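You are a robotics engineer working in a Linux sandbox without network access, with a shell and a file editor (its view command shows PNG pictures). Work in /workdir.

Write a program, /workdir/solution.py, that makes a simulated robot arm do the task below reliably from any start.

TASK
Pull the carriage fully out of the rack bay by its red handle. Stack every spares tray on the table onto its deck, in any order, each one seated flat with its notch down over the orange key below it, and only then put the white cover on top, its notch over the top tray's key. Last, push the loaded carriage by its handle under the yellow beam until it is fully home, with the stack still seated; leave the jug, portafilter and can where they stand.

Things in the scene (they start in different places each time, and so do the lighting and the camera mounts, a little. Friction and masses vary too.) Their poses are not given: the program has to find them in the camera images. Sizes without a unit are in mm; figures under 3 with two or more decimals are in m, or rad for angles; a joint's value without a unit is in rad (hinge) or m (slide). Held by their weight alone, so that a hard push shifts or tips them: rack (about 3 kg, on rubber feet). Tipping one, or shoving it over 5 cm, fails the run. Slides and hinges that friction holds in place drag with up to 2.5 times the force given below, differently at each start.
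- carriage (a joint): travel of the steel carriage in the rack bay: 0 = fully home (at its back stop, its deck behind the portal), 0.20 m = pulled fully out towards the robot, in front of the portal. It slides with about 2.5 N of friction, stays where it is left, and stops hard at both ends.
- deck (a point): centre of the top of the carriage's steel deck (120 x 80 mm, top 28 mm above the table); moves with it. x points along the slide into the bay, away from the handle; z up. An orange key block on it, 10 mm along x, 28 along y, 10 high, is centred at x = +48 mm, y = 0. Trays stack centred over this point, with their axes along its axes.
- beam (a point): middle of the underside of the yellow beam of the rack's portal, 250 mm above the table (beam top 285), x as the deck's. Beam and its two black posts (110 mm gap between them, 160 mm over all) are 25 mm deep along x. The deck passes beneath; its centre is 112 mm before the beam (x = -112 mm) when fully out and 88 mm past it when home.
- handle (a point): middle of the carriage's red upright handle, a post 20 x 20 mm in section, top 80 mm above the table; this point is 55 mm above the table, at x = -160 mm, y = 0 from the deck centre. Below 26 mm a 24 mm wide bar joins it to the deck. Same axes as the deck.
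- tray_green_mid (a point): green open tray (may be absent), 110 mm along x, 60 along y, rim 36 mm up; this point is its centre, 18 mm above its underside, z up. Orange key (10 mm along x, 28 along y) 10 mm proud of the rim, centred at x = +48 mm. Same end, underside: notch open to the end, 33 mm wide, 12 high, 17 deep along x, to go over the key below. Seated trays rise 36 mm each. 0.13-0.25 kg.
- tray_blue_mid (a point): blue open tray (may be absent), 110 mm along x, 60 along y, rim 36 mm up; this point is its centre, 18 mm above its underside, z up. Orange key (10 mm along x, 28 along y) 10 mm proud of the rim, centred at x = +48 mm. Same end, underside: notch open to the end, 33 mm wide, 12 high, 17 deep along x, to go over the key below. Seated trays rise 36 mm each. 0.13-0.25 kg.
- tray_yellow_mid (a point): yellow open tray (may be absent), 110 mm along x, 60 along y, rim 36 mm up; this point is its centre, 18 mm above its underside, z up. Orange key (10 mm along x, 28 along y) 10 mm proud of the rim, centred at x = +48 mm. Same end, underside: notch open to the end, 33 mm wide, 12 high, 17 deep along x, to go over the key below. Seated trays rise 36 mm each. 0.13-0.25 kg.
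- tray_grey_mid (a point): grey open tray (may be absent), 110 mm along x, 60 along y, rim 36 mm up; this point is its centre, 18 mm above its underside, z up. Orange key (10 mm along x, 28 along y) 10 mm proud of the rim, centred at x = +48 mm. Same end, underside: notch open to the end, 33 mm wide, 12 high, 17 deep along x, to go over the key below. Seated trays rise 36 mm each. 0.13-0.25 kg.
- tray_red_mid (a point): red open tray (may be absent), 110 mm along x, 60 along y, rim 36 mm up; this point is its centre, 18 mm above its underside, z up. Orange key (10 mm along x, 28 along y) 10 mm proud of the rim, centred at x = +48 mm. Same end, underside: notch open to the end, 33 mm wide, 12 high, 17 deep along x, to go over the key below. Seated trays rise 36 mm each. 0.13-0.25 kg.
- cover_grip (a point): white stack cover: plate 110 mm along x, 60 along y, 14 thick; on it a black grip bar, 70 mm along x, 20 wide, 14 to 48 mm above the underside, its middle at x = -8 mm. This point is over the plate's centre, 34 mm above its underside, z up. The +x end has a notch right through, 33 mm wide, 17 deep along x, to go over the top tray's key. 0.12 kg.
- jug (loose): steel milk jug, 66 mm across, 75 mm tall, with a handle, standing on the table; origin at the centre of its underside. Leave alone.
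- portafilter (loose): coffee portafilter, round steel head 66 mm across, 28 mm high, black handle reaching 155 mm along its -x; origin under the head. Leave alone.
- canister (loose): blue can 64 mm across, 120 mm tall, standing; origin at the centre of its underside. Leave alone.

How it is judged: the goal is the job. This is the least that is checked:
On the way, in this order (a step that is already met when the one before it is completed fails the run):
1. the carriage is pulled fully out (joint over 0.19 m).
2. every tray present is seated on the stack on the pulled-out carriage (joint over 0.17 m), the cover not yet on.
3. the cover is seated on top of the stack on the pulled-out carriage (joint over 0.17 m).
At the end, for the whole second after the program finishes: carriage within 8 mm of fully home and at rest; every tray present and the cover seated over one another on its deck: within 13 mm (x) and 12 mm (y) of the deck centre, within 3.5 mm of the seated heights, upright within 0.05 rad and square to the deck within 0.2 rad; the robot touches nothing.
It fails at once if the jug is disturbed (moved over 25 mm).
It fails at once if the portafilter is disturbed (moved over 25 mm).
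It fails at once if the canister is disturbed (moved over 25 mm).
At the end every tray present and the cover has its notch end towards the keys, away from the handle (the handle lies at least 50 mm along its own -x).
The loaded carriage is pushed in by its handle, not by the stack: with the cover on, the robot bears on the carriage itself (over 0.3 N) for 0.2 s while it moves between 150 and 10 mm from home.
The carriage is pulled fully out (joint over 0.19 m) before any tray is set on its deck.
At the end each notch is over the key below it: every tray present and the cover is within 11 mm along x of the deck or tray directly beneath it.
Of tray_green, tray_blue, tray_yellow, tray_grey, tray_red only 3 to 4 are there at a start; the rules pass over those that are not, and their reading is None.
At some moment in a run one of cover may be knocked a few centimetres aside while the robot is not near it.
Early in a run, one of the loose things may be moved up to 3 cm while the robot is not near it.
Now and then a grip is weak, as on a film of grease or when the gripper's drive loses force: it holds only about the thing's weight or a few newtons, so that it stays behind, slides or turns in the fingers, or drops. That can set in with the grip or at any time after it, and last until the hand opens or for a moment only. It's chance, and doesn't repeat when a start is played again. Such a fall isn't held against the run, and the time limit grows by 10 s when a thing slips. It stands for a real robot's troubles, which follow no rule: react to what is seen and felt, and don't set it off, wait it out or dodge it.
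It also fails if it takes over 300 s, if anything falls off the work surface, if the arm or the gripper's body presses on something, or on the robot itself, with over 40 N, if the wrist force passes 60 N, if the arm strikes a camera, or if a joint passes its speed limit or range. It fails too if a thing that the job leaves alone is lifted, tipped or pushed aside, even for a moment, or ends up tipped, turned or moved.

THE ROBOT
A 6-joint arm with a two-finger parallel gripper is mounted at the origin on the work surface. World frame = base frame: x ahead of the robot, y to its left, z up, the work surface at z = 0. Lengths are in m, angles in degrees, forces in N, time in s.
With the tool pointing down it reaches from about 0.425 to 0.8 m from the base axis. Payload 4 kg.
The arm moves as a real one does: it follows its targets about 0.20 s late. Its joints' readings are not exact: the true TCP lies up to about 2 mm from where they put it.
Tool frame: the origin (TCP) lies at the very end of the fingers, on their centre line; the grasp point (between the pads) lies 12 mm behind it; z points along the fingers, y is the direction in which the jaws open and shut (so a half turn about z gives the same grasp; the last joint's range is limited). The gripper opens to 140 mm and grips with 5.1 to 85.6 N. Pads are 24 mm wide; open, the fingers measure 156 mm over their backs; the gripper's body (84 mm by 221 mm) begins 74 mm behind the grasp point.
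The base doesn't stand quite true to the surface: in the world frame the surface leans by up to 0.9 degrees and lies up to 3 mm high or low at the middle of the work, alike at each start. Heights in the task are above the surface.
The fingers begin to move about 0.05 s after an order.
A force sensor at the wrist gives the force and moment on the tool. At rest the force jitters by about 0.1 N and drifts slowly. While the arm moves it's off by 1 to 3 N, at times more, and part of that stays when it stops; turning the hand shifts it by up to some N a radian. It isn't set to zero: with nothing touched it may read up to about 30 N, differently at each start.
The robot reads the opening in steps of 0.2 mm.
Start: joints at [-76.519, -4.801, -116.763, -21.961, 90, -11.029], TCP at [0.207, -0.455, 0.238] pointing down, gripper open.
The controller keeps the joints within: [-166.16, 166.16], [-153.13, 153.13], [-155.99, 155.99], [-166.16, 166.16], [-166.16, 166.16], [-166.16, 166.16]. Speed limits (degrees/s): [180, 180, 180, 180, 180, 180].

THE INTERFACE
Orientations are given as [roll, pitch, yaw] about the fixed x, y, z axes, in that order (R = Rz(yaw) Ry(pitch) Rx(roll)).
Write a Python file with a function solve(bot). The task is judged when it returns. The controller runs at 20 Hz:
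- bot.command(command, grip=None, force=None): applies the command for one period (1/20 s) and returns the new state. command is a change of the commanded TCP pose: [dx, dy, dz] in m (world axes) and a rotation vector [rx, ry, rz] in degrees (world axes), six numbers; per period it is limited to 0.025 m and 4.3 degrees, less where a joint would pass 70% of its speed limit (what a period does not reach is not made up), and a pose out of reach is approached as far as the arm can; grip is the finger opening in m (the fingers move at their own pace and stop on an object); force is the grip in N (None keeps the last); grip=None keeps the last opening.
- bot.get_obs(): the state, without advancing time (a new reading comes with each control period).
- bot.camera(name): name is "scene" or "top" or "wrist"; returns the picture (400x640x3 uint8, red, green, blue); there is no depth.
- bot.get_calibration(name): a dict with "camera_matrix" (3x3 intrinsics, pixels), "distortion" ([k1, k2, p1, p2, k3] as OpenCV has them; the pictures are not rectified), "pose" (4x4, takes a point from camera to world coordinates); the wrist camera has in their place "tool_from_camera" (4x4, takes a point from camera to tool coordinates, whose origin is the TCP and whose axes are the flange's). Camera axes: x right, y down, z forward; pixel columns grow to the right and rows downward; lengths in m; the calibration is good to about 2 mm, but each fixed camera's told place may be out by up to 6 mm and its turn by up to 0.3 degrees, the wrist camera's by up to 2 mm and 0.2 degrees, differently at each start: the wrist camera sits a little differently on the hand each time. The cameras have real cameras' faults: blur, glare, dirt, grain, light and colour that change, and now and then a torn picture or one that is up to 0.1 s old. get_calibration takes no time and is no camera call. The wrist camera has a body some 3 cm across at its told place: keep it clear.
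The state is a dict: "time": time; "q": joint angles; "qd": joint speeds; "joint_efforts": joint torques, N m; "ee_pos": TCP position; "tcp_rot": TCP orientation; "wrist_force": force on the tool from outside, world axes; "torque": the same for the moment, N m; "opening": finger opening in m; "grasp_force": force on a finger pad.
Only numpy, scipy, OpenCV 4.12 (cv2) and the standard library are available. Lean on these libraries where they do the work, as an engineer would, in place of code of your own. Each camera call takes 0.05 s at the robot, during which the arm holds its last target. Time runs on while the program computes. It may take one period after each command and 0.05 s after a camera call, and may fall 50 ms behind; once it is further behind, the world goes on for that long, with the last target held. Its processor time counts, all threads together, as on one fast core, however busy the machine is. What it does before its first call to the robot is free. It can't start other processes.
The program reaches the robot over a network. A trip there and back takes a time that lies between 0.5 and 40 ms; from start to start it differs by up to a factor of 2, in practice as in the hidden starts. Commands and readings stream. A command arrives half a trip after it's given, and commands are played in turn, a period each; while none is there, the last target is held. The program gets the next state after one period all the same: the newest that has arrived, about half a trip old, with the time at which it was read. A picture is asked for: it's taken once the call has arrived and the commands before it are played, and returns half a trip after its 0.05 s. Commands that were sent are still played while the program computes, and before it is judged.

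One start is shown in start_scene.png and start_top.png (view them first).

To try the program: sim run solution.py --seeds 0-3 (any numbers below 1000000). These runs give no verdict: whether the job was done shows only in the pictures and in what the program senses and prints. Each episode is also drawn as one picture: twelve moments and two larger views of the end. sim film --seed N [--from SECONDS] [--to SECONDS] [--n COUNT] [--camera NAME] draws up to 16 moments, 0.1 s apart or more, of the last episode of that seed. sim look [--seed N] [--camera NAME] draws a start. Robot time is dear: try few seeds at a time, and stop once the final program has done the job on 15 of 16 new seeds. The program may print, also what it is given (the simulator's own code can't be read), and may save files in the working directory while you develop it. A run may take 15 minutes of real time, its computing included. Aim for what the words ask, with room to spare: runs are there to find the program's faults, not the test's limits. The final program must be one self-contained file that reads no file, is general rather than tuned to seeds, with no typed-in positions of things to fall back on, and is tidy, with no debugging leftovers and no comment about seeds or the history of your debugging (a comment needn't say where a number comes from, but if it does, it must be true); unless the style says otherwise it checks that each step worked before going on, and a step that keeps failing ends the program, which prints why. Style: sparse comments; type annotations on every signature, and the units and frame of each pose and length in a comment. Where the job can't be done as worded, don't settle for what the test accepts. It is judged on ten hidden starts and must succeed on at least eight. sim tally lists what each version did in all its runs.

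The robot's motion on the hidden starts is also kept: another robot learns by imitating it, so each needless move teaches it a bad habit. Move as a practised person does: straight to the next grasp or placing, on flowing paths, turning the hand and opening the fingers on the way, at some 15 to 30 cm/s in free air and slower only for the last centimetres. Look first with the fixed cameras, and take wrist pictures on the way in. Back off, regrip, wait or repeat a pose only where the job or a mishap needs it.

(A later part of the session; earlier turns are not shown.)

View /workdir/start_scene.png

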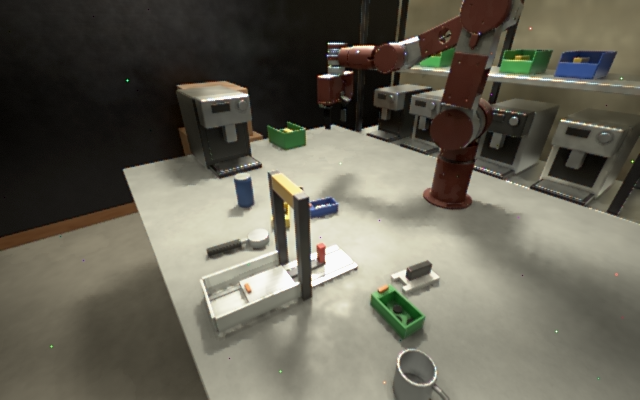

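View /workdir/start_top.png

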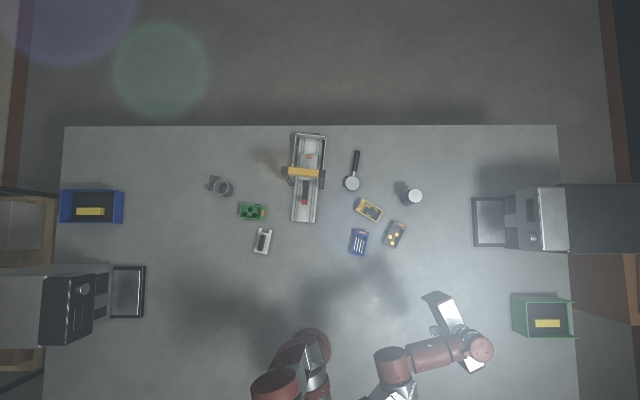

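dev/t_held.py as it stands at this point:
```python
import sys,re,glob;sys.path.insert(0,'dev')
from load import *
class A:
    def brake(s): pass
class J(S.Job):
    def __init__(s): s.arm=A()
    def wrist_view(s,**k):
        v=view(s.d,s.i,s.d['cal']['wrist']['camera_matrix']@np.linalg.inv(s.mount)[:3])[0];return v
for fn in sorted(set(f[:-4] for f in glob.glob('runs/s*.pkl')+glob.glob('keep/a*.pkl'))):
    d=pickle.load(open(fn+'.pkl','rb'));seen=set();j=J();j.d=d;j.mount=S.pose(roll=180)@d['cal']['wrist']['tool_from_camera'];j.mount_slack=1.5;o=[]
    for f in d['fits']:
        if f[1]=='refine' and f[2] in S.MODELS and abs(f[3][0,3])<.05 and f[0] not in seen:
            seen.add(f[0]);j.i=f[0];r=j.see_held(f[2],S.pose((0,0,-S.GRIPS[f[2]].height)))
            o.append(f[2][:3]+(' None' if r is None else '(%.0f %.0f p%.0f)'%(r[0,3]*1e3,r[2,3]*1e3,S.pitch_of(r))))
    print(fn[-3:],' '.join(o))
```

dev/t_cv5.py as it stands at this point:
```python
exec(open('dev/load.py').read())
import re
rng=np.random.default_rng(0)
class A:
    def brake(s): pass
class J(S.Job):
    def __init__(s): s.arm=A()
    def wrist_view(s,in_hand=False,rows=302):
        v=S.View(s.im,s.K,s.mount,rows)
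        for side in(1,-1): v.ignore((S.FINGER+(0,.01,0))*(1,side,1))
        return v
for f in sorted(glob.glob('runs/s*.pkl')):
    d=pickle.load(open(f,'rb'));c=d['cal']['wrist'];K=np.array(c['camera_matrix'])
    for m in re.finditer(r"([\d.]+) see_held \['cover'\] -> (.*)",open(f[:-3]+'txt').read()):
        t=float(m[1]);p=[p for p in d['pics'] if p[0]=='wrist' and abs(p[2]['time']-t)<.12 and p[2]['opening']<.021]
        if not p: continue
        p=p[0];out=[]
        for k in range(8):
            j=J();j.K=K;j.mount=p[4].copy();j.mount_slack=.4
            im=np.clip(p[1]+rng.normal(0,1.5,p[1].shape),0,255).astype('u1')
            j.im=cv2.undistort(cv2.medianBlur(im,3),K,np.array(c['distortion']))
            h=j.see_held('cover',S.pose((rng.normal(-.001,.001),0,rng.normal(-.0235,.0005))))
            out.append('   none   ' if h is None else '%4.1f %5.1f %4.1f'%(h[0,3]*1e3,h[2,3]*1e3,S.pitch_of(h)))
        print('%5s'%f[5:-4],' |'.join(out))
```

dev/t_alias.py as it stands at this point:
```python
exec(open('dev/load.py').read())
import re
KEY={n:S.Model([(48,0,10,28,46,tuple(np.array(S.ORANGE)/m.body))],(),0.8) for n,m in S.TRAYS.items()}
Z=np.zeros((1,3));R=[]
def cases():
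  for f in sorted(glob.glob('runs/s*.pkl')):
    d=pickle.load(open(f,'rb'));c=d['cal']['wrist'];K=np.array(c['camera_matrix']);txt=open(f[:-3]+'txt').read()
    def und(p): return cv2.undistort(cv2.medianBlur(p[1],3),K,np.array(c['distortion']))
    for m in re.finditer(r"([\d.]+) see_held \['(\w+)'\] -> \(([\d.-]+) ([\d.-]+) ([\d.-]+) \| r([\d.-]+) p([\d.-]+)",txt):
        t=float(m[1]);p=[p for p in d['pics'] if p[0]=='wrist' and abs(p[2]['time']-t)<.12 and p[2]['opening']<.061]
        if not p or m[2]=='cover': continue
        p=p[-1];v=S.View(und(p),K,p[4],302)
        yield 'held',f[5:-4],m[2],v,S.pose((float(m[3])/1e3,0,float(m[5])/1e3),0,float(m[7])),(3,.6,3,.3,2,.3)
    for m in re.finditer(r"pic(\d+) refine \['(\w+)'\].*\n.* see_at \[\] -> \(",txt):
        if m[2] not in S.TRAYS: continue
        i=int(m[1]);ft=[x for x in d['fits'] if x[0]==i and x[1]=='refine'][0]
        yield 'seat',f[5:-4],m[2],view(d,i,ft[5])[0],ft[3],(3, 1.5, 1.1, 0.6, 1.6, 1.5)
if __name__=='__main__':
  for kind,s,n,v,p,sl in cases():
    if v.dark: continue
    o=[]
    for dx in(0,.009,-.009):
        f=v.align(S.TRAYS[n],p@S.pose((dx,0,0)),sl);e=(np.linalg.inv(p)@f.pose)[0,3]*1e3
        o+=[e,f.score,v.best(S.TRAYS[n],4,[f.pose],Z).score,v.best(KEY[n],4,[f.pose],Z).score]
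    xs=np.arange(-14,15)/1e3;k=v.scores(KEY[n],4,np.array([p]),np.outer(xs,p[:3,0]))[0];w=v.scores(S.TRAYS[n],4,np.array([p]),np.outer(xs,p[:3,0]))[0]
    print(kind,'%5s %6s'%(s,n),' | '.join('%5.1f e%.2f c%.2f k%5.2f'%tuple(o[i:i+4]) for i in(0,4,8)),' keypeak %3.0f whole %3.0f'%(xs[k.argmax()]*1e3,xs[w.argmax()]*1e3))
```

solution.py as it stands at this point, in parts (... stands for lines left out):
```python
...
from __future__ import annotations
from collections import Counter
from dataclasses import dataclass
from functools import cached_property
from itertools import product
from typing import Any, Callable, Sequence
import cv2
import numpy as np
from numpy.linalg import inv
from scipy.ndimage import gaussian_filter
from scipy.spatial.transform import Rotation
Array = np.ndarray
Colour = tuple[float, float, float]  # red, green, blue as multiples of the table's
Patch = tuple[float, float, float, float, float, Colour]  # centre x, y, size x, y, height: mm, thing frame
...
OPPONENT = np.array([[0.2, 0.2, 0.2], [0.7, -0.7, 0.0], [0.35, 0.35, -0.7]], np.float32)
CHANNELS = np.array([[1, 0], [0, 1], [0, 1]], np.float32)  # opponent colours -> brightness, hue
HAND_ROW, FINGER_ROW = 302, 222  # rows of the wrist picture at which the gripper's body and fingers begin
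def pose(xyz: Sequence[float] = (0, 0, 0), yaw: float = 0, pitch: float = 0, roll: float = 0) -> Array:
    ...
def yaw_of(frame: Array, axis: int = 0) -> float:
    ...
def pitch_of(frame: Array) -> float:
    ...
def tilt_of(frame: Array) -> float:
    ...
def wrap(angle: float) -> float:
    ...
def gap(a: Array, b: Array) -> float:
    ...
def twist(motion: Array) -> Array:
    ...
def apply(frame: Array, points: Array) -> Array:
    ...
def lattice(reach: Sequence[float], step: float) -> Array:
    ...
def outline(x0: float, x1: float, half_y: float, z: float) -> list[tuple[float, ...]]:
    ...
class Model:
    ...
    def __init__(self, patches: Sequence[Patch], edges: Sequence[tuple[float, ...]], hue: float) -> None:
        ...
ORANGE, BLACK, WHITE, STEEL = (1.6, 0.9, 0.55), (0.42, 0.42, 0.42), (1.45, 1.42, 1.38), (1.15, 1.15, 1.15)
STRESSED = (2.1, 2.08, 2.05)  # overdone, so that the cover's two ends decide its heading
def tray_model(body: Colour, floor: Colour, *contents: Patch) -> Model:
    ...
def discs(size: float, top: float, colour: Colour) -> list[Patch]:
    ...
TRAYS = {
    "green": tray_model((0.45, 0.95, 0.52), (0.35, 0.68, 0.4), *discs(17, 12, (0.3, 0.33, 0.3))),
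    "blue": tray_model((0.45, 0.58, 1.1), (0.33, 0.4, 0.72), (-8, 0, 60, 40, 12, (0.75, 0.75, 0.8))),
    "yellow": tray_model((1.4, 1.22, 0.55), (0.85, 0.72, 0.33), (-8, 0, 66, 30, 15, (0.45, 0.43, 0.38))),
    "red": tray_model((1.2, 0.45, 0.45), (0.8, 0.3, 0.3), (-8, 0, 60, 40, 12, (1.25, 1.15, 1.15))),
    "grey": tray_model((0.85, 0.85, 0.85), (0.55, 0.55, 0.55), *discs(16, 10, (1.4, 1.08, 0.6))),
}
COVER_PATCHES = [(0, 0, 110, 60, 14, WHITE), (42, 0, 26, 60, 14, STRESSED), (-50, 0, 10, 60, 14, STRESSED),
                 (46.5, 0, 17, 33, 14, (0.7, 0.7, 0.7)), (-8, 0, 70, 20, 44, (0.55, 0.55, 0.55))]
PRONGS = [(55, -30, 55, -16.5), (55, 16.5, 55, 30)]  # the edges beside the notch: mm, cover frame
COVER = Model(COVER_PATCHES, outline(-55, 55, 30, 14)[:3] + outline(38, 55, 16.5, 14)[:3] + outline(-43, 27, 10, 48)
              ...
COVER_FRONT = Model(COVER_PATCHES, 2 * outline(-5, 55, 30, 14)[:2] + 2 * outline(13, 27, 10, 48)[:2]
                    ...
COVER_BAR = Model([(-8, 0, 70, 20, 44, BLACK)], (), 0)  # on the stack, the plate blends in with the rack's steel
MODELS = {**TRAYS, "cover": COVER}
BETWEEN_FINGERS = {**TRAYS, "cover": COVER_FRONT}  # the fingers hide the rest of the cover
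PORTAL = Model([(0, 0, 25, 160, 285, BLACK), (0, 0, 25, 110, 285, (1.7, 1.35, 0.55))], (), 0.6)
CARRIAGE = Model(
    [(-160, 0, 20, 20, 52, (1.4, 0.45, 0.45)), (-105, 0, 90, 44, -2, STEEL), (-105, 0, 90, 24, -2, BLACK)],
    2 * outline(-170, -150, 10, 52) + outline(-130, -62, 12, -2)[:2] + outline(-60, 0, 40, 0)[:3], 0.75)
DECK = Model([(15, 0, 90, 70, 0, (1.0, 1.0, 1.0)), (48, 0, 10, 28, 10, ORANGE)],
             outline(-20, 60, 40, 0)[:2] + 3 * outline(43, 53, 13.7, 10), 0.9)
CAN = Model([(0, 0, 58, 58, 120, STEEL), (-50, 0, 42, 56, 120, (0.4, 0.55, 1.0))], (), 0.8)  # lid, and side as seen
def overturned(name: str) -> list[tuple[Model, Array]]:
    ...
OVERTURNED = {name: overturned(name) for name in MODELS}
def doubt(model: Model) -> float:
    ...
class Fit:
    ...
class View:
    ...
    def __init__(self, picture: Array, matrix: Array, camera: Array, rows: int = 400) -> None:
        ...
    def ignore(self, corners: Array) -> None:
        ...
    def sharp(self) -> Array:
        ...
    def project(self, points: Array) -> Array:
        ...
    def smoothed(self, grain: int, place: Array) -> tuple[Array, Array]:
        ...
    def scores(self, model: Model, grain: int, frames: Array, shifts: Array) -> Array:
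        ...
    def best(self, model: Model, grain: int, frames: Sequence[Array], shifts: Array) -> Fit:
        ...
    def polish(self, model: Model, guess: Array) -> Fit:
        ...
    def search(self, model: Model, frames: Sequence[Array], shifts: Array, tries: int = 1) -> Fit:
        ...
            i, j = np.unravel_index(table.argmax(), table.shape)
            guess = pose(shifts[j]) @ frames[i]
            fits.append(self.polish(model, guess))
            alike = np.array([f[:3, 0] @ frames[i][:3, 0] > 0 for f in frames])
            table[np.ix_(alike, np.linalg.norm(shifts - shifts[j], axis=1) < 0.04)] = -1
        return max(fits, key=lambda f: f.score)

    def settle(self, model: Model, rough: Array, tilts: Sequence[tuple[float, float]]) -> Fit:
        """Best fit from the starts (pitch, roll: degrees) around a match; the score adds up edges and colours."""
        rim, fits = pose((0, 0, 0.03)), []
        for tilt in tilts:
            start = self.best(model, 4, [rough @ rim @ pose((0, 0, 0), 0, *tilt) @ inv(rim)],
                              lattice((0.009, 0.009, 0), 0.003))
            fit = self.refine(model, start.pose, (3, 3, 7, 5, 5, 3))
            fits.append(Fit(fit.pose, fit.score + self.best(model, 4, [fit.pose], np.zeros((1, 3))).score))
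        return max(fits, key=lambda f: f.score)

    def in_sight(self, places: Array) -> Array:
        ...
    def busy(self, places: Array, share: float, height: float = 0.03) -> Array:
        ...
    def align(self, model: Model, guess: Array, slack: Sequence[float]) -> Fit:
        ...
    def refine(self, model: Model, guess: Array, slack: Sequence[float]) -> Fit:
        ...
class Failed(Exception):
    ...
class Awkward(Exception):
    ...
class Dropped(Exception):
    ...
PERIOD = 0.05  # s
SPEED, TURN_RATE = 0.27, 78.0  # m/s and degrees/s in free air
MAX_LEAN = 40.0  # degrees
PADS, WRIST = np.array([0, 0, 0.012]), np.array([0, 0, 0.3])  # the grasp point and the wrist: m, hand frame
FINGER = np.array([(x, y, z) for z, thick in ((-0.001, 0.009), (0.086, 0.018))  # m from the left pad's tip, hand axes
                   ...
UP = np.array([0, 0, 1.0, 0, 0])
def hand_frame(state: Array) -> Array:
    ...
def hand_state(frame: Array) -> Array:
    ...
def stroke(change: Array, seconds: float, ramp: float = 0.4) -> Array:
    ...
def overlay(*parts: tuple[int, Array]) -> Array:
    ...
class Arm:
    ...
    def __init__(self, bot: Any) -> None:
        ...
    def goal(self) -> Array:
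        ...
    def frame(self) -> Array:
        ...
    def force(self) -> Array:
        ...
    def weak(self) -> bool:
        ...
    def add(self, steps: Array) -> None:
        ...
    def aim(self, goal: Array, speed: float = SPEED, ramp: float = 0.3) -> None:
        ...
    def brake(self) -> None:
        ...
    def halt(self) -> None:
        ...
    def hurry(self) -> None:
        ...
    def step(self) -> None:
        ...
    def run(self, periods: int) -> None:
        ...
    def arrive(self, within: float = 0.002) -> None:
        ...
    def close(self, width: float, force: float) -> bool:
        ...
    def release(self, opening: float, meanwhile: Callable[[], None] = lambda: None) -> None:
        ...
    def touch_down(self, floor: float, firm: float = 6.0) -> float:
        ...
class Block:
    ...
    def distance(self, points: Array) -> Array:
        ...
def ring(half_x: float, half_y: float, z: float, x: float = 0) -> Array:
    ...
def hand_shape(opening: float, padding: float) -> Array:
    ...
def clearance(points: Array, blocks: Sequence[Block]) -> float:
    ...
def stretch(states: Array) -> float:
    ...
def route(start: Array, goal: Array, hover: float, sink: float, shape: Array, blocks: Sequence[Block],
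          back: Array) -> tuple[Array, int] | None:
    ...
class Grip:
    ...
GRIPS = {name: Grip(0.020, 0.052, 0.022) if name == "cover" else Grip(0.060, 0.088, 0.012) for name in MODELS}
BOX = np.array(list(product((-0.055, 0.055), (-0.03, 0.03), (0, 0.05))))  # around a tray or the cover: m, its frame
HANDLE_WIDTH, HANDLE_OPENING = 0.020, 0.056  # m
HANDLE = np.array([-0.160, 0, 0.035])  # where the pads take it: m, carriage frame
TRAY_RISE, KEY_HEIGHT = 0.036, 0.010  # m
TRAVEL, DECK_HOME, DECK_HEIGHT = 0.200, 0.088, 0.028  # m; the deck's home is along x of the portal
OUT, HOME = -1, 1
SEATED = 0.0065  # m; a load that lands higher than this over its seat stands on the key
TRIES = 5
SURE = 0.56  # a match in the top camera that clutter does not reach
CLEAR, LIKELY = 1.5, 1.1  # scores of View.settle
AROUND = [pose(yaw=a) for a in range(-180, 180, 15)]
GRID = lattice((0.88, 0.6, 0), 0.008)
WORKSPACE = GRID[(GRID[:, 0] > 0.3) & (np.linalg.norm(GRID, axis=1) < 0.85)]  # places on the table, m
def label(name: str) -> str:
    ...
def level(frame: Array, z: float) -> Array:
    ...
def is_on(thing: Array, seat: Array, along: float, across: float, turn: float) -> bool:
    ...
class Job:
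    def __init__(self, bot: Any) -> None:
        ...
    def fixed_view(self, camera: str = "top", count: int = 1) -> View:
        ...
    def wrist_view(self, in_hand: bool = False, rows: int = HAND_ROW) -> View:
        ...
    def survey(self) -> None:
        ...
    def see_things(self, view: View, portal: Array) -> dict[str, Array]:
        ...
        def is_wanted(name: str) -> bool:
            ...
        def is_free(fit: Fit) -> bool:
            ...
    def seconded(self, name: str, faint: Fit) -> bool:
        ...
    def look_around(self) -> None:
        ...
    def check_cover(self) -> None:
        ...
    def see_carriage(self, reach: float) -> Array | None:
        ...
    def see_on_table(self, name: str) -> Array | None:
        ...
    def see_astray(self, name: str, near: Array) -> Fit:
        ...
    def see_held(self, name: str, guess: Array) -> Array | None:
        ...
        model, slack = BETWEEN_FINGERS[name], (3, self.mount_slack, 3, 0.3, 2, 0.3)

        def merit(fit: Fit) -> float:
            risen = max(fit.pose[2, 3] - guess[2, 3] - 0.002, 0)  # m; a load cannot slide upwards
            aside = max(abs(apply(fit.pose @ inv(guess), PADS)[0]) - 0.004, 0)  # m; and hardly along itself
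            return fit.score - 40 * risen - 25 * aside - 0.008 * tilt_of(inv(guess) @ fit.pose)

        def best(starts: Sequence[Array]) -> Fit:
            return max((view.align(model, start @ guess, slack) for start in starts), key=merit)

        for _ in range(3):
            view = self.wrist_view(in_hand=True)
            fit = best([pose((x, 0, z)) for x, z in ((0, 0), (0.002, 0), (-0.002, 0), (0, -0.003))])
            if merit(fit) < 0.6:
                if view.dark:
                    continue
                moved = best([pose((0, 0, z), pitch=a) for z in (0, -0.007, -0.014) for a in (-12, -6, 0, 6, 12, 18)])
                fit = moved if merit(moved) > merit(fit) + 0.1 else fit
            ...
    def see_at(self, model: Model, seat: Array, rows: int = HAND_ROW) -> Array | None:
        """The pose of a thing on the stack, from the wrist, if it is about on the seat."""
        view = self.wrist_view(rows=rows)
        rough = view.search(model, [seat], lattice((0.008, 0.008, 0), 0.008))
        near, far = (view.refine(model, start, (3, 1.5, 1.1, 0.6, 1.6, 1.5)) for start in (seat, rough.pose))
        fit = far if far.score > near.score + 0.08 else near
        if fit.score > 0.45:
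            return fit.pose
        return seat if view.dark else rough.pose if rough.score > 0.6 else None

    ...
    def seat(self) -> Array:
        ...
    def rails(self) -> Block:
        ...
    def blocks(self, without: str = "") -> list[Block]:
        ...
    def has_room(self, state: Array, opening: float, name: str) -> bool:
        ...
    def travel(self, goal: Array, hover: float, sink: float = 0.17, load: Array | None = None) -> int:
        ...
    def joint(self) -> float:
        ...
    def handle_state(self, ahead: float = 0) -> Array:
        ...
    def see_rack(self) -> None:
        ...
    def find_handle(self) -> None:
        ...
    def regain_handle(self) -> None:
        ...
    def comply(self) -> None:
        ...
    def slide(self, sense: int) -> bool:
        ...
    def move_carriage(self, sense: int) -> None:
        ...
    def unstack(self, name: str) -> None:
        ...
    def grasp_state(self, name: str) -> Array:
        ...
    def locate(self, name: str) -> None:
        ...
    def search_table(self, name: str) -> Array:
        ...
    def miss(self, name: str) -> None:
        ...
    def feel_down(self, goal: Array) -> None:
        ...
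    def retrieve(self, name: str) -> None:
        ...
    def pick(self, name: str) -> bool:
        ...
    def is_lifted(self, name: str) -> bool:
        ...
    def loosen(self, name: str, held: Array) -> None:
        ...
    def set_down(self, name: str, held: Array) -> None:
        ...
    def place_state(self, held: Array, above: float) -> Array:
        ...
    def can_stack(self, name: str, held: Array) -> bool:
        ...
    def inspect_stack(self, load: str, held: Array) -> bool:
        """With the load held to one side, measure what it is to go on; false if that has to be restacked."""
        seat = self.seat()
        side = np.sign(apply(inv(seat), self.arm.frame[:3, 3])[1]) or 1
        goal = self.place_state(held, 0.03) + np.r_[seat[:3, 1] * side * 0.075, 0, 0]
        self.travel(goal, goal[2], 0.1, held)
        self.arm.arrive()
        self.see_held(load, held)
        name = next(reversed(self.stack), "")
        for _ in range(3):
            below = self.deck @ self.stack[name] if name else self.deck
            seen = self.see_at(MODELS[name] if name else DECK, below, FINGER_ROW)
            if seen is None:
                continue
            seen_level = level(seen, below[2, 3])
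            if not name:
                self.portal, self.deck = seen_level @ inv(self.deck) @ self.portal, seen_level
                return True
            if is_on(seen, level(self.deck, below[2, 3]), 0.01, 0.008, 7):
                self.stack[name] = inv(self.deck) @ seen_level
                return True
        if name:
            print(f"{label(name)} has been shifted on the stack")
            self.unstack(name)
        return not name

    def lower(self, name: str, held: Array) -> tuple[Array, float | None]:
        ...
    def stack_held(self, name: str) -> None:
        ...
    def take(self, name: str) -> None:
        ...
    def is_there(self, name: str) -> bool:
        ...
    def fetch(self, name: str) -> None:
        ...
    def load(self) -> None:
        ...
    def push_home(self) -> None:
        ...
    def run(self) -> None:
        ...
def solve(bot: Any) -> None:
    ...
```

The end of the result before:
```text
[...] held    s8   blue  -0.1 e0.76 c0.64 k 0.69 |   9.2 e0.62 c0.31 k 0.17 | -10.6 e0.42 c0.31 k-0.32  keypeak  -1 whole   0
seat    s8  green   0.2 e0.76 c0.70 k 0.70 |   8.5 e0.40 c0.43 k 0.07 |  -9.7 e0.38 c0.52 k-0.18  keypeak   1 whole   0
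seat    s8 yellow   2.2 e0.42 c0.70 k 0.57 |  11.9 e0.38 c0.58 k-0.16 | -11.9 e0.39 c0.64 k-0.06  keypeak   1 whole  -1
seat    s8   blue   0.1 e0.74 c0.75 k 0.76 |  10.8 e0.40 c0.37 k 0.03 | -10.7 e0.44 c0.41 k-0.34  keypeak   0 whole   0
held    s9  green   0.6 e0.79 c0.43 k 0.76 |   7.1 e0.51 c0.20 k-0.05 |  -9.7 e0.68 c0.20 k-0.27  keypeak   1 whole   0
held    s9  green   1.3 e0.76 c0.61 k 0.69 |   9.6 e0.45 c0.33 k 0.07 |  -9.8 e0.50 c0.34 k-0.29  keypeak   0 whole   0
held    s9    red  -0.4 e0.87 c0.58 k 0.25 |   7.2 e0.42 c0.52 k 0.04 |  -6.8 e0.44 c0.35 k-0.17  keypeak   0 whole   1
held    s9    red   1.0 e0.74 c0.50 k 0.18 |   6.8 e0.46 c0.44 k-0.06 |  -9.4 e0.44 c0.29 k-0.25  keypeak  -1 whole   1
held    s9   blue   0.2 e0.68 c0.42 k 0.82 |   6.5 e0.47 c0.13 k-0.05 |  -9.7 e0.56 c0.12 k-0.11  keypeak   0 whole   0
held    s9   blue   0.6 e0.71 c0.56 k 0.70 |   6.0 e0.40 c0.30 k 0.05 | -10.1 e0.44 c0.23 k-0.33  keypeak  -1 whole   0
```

```bash
cd /workdir && cp solution.py dev/v8.py && python3 - <<'E'
s=open('solution.py').read()
def sub(a,b):
    global s
    assert s.count(a)==1,a
    s=s.replace(a,b)
sub('''    def settle(self, model''','''    def likeness(self, model: Model, fit: Fit) -> float:
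        """Correlation of the colours at an edge fit; it tells a true fit from one that is out by an edge."""
        return self.best(model, 4, [fit.pose], np.zeros((1, 3))).score

    def settle(self, model''')
sub("fit.score + self.best(model, 4, [fit.pose], np.zeros((1, 3))).score))","fit.score + self.likeness(model, fit)))")
sub('''        def best(starts: Sequence[Array]) -> Fit:
            return max((view.align(model, start @ guess, slack) for start in starts), key=merit)
''','''        def rank(fit: Fit) -> float:
            return merit(fit) + view.likeness(model, fit)

        def best(starts: Sequence[Array]) -> Fit:
            return max((view.align(model, start @ guess, slack) for start in starts), key=rank)
''')
sub('''best([pose((x, 0, z)) for x, z in ((0, 0), (0.002, 0), (-0.002, 0), (0, -0.003))])''',
    '''best([pose((0, 0, -0.003)), *(pose(shift) for shift in lattice((0.005, 0, 0), 0.0025))])''')
sub("merit(moved) > merit(fit) + 0.1","rank(moved) > rank(fit) + 0.1")
sub('''        fit = far if far.score > near.score + 0.08 else near
''','''        fit = max((near, far), key=lambda f: f.score + view.likeness(model, f) + 0.08 * (f is near))
''')
sub("level(self.deck, below[2, 3]), 0.01, 0.008, 7)","level(self.deck, below[2, 3]), 0.007, 0.008, 7)")
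open('solution.py','w').write(s)
E
grep -A1 -B3 "see_at" runs/s31.txt | tail -14 | cut -c1-150; grep "see_held\|lower" runs/s31.txt | cut -c1-200; python3 dev/t_held.py > /tmp/h2.txt; diff /tmp/h1.txt /tmp/h2.txt; python3 dev/t_cv5.py
python3 - <<'E'
import sys;sys.path.insert(0,'dev')
exec(open('dev/t_alias.py').read().split("if __name__")[0])
B=[]
for kind,s,n,v,p,sl in cases():
    if n=='red' and s in('s21','s31','s20'):
        im=np.clip(v.picture*(110/np.median(v.picture)),0,255).astype('u1')[...,::-1];im=cv2.resize(im,None,fx=2,fy=2,interpolation=cv2.INTER_CUBIC)
        for u in v.project(S.apply(p,S.TRAYS[n].edges[:,::3])).reshape(-1,2): cv2.circle(im,tuple((2*u+.5).round().astype(int)),1,(255,255,0),-1)
        im=im[150:600,450:830].copy();cv2.putText(im,s+kind,(3,15),0,.6,(0,255,255),1);B.append(im)
cv2.imwrite('m.png',np.hstack(B))
E
```

View /workdir/m.png

```text
 26.46 see_at [] -> (614.3 -25.0 100.2 | r0.0 p-0.2 y-0.27)
 26.46 stack_held ['yellow'] -> None
--
 31.82     pic22 search ['red'] [0.68] (616.0 -24.9 136.6 | r0.0 p0.0 y-0.28) 0.008s
 31.82     pic22 refine ['red'] [0.63] (610.9 -25.3 137.0 | r0.2 p0.8 y0.44) 0.015s
 31.82     pic22 refine ['red'] [0.63] (618.6 -25.4 136.5 | r-0.2 p-0.1 y0.39) 0.008s
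 31.82 see_at [] -> (610.9 -25.3 137.0 | r0.2 p0.8 y0.44)
 31.82 stack_held ['red'] -> None
--
 38.34     pic26 search ['cover'] [0.59] (615.0 -23.9 172.5 | r0.0 p0.0 y-0.28) 0.008s
 38.34     pic26 refine ['cover'] [0.66] (614.2 -25.1 173.4 | r-0.2 p2.1 y-1.14) 0.012s
 38.34     pic26 refine ['cover'] [0.66] (614.3 -25.0 173.4 | r-0.2 p2.1 y-1.18) 0.012s
 38.34 see_at [] -> (614.2 -25.1 173.4 | r-0.2 p2.1 y-1.14)
 38.34 stack_held ['cover'] -> None
 12.40 see_held ['grey'] -> (-0.1 0.0 -13.5 | r-0.0 p0.8 y0.03)
 13.32 lower ['grey'] -> (-0.1 0.0 -13.5 | r-0.0 p0.8 y0.03), 0.0012 seat (613.0 -24.9 28.0 | r0.0 p0.0 y-0.28) hand (613.9 -24.9 42.7 | r-0.0 p-0.0 y-0.28)
 16.61 lower ['blue'] -> (-1.1 0.0 -13.6 | r0.0 p0.1 y0.00), None seat (613.0 -24.9 64.7 | r0.0 p0.0 y-0.28) hand (452.4 206.4 13.4 | r-0.0 p-0.1 y47.02)
 18.86 see_held ['blue'] -> (-1.0 0.0 -13.1 | r0.0 p-0.1 y-0.08)
 19.94 lower ['blue'] -> (-1.0 0.0 -13.1 | r0.0 p-0.1 y-0.08), -0.0001 seat (613.0 -24.9 64.7 | r0.0 p0.0 y-0.28) hand (615.3 -25.0 77.8 | r-0.0 p-0.1 y-0.28)
 25.26 see_held ['yellow'] -> (0.3 0.0 -14.4 | r0.0 p-0.4 y-0.06)
 26.28 lower ['yellow'] -> (0.3 0.0 -14.4 | r0.0 p-0.4 y-0.06), -0.0002 seat (613.0 -24.9 100.7 | r0.0 p0.0 y-0.28) hand (613.4 -24.9 114.9 | r0.0 p-0.0 y-0.28)
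 30.57 see_held ['red'] -> (1.8 0.0 -13.0 | r0.0 p2.2 y0.20)
 31.65 lower ['red'] -> (1.8 0.0 -13.0 | r0.0 p2.2 y0.20), -0.0001 seat (613.0 -24.9 136.6 | r0.0 p0.0 y-0.28) hand (612.4 -25.1 149.5 | r-0.0 p-0.1 y-0.29)
 36.98 see_held ['cover'] -> (0.5 0.0 -23.2 | r-0.2 p1.0 y-0.67)
 38.16 lower ['cover'] -> (0.5 0.0 -23.2 | r-0.2 p1.0 y-0.67), -0.0009 seat (613.0 -24.9 172.5 | r0.0 p0.0 y-0.28) hand (613.8 -25.0 194.7 | r-0.0 p-0.2 y-0.28)
1,4c1,4
< a20 gre(-1 -11 p1) gre(-0 -11 p-0) yel(3 -10 p-4) yel(0 -12 p-0) yel(1 -12 p-1) gre(1 -27 p3) gre(1 -26 p2) yel(1 -12 p-1) red(1 -13 p0) cov(-0 -22 p1)
< a21 yel(0 -11 p1) yel(1 -11 p0) gre None gre None gre(-0 -11 p-1) gre(-1 -11 p0) red(-0 -13 p0) cov(-2 -22 p1)
< a22 red(-0 -12 p0) red(-0 -12 p1) gre(-1 -14 p0) blu(-1 -13 p1) blu(-4 -26 p2)
< a23 gre(8 -11 p1) yel None yel(-0 -11 p0) yel(-1 -12 p0) red(1 -13 p-1) red(-3 -29 p1)
---
> a20 gre(-1 -11 p1) gre(-0 -11 p-0) yel None yel(0 -12 p-0) yel(1 -12 p-1) gre(1 -27 p3) gre(2 -27 p1) yel(1 -12 p-1) red(1 -13 p0) cov(-0 -22 p1)
> a21 yel(0 -11 p1) yel(1 -11 p0) gre None gre None gre(-0 -11 p-0) gre(-1 -11 p0) red(3 -13 p-1) cov(-2 -22 p1)
> a22 red(-0 -12 p0) red(-0 -12 p1) gre(-2 -14 p1) blu(-1 -13 p1) blu(-4 -26 p1)
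> a23 gre(9 -11 p-0) yel None yel(-0 -11 p0) yel(-1 -12 p0) red(0 -12 p0) red(-3 -29 p1)
6c6
< s11 blu(-0 -14 p1) blu(-1 -14 p1) gre(1 -14 p2) gre(1 -14 p2) yel(-2 -13 p1) yel(-2 -13 p1) red(-1 -14 p1) red(-1 -14 p1) cov(0 -24 p-0) cov(-1 -23 p2)
---
> s11 blu(-0 -14 p0) blu(-1 -14 p1) gre(1 -15 p2) gre(1 -14 p2) yel(-2 -13 p1) yel(-2 -13 p1) red(-1 -14 p1) red(-1 -14 p0) cov(0 -25 p-0) cov(-1 -23 p2)
8c8
< s21 yel(0 -11 p1) yel(1 -11 p0) gre None gre None gre(-0 -11 p-1) gre(-1 -11 p0) red(-0 -13 p0) cov(-2 -22 p1)
---
> s21 yel(0 -11 p1) yel(1 -11 p0) gre None gre None gre(-0 -11 p-0) gre(-1 -11 p0) red(3 -13 p-1) cov(-2 -22 p1)
10c10
< s22 red(-1 -12 p1) red(-1 -12 p1) gre None gre(1 -10 p-2) gre(0 -10 p-0) blu(-1 -13 p1) blu(-4 -26 p2) gre(-0 -19 p3) gre(-0 -19 p4) cov(-2 -23 p1)
---
> s22 red(-1 -12 p1) red(-1 -12 p1) gre None gre(0 -10 p-0) gre(0 -10 p-0) blu(-1 -13 p1) blu(-5 -26 p2) gre(-0 -19 p3) gre(-0 -19 p4) cov(-2 -23 p1)
12a13
> 226 
19,20c20,21
< /s4 gre(0 -14 p0) gre(0 -14 p0) red(-1 -13 p1) red(-1 -15 p2) gre(2 -14 p1) gre(2 -14 p1) cov(-3 -21 p1) cov(-3 -23 p2)
< /s6 blu(1 -12 p1) blu(1 -13 p1) gre(1 -11 p0) gre(1 -12 p-0) yel(2 -12 p1) yel(1 -15 p3) red(-3 -12 p2) red(-2 -13 p0) cov(-1 -21 p0) cov(-3 -22 p2)
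---
> /s4 gre(1 -14 p-0) gre(1 -14 p0) red(-1 -13 p1) red(-1 -15 p2) gre(2 -14 p1) gre(2 -14 p1) cov(-3 -21 p1) cov(-3 -23 p1)
> /s6 blu(1 -12 p0) blu(1 -13 p0) gre(1 -11 p0) gre(1 -12 p-0) yel(2 -12 p1) yel(1 -15 p3) red(-3 -12 p2) red(-2 -13 p0) cov(-1 -21 p0) cov(-3 -22 p2)
22c23
< /s9 gre(0 -13 p-0) gre(1 -14 p-1) red(-1 -12 p2) red(-0 -12 p0) blu(1 -13 p0) blu(2 -13 p-0) cov(-1 -23 p1) cov(-1 -22 p2)
---
> /s9 gre(0 -13 p0) gre(1 -14 p-1) red(-1 -12 p2) red(-0 -12 p0) blu(2 -13 p-0) blu(2 -13 p-0) cov(-1 -23 p1) cov(-1 -22 p2)
   s1 -1.1 -23.6  1.6 |-1.1 -23.5  1.6 |-1.0 -23.4  1.6 |-0.9 -23.7  1.5 |-0.9 -23.6  1.4 |-1.0 -23.2  1.5 |-1.1 -23.4  1.6 |-0.8 -23.5  1.3
   s1  3.7 -24.1 -3.2 | 3.7 -24.3 -3.2 | 3.7 -24.7 -3.2 | 3.5 -23.8 -2.7 | 1.5 -22.4 -0.1 | 3.6 -24.1 -3.1 |   none    | 3.6 -23.7 -3.1
  s11  0.2 -25.2 -0.1 | 0.3 -25.1 -0.1 | 0.1 -24.8  0.0 | 0.3 -25.0 -0.1 | 0.2 -24.7 -0.1 | 0.1 -25.0  0.0 | 0.2 -25.1 -0.1 | 0.2 -25.3 -0.0
  s11 -0.2 -24.1  0.8 |-0.6 -23.7  1.3 |-1.0 -23.9  1.7 |-1.1 -23.6  1.8 |-0.3 -24.1  0.9 |-0.2 -24.0  0.8 |-0.2 -24.3  0.7 |-0.2 -23.9  0.8
  s20  0.0 -21.7  1.7 |-0.0 -22.0  0.7 |-0.0 -22.3  0.6 |-0.0 -21.3  1.7 |-0.0 -21.3  1.7 |-0.1 -22.3  0.7 | 0.1 -20.8  1.7 |-0.0 -22.1  0.6
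  s21 -2.4 -22.8  1.2 |-2.3 -22.4  1.2 |-2.4 -22.7  1.2 |-2.3 -22.8  1.2 |-2.4 -22.5  1.2 |-2.3 -22.8  1.2 |-2.3 -22.4  1.2 |-2.4 -22.4  1.3
 s211  0.9 -22.4  5.3 | 0.5 -23.7  0.0 | 0.5 -23.3  0.0 | 0.6 -23.4 -0.0 | 0.8 -22.4  5.2 | 0.6 -23.7 -0.0 | 0.6 -23.2 -0.0 | 0.6 -23.3  0.0
  s22 -1.9 -24.2  1.0 |-1.9 -24.5  1.0 |-1.9 -24.1  1.0 |-1.9 -24.4  1.0 |-1.9 -23.9  1.0 |-1.9 -24.2  1.0 |-1.9 -24.3  0.9 |-1.9 -24.3  0.9
 s221 -0.3 -24.2  0.4 |-0.3 -24.5  0.4 |-0.3 -24.4  0.4 |-0.3 -23.7  0.4 |-0.3 -24.3  0.4 |-0.3 -23.8  0.4 |-0.3 -24.2  0.4 |-0.3 -24.0  0.4
 s223 -1.2 -22.0  3.4 |-1.2 -21.2  3.4 |-1.2 -21.9  3.4 |-1.3 -21.5  3.4 |-2.4 -23.2  2.0 |-1.2 -20.2  3.4 |-1.2 -22.1  3.4 |-1.2 -21.5  3.4
 s226 -5.2 -23.8  0.4 |-5.2 -23.2  0.4 |-5.2 -23.6  0.4 |-5.2 -23.0  0.5 |-5.2 -23.7  0.4 |-5.2 -23.4  0.4 |-5.2 -23.3  0.4 |-5.2 -23.3  0.4
  s23  2.7 -22.2  0.5 | 2.7 -21.8  0.5 | 2.7 -21.5  0.6 | 2.7 -22.4  0.5 | 2.7 -22.2  0.5 | 2.7 -22.6  0.5 | 2.7 -22.5  0.5 | 2.7 -22.0  0.6
   s3 -2.5 -22.6  0.4 |-2.5 -22.7  0.4 |-2.5 -22.8  0.4 |-2.5 -22.3  0.4 |-2.5 -22.5  0.4 |-2.5 -22.7  0.4 |-2.5 -22.2  0.5 |-2.5 -22.6  0.4
  s30 -1.5 -21.7  0.9 |-1.7 -22.9  0.7 |-1.6 -24.2 -0.0 |-1.6 -24.1 -0.1 |   none    |   none    |-1.8 -24.6  0.2 |-1.6 -24.2 -0.1
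  s31  0.6 -23.0  1.0 | 0.5 -23.2  1.0 | 0.5 -23.3  1.1 | 0.6 -22.6  1.1 | 0.5 -22.7  1.3 | 0.6 -22.8  1.1 | 0.6 -23.0  1.0 | 0.5 -23.0  1.1
  s32  0.7 -22.5  0.2 | 0.7 -22.7  0.2 | 0.7 -22.6  0.2 | 0.8 -22.0  0.2 | 0.7 -22.2  0.2 | 0.8 -22.1  0.3 | 0.7 -22.9  0.2 | 0.7 -22.6  0.2
  s33 -1.4 -23.2 -0.0 |-1.5 -23.6 -0.0 |-1.8 -23.2  0.5 |-1.5 -23.1  0.0 |-1.5 -23.8  0.1 |-1.5 -23.6  0.0 |-1.5 -23.6  0.0 |-1.5 -24.2 -0.0
   s4 -2.6 -22.2  1.4 |-2.6 -22.1  1.4 |-2.6 -21.9  1.4 |-2.6 -22.5  1.3 |-2.5 -21.9  1.3 |-2.5 -22.5  1.4 |-2.6 -22.2  1.4 |-2.6 -21.9  1.4
   s4 -3.5 -23.8  1.5 |-3.7 -23.8  1.8 |-3.7 -23.4  1.8 |-3.6 -23.8  1.5 |-3.6 -24.0  1.6 |-3.6 -23.8  1.6 |-3.4 -23.9  1.5 |-3.6 -23.9  1.6
   s6 -0.9 -21.8  0.3 |-0.8 -22.1  0.2 |-0.9 -21.6  0.3 |-0.9 -21.8  0.3 |-0.9 -22.0  0.3 |-0.9 -22.3  0.3 |-0.9 -22.5  0.3 |-0.9 -21.8  0.3
   s6 -2.7 -22.4  1.9 |-2.7 -23.2  1.9 |-2.7 -22.5  1.9 |-2.7 -22.6  1.9 |-2.8 -22.5  2.0 |-2.7 -22.3  1.9 |-2.7 -22.5  1.9 |-2.7 -23.1  1.9
   s8 -1.0 -22.7  0.9 |-1.0 -22.5  0.9 |-1.0 -22.6  0.9 |-1.0 -23.0  0.9 |-1.0 -22.8  0.9 |-0.9 -22.6  0.9 |-1.0 -22.4  0.9 |-1.0 -22.5  0.9
   s8 -2.4 -21.1  1.6 |-2.3 -21.1  1.6 |-2.3 -21.5  1.6 |-2.3 -22.1  1.5 |-2.3 -21.2  1.6 |-2.4 -20.7  1.6 |-2.3 -21.8  1.6 |-1.5 -22.3  0.1
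   s8 -0.3 -21.1 -0.5 |-0.3 -21.5 -0.5 |-0.3 -21.9 -0.4 |-0.3 -22.4 -0.4 |-0.3 -21.8 -0.5 |-0.3 -21.7 -0.5 |-0.3 -21.4 -0.4 |-0.3 -21.6 -0.5
   s9 -0.7 -23.1  1.0 |-0.7 -22.8  1.0 |-0.7 -22.9  1.0 |-0.7 -23.7  1.0 |-0.7 -22.7  1.0 |-0.7 -23.4  1.0 |-0.7 -22.4  1.1 |-0.7 -23.2  1.0
   s9 -1.2 -22.2  1.7 |-1.3 -21.8  1.7 |-1.3 -22.4  1.7 |-1.2 -22.0  1.7 |-1.2 -22.4  1.7 |-1.3 -22.6  1.7 |-1.2 -22.5  1.7 |-1.3 -21.9  1.7
```

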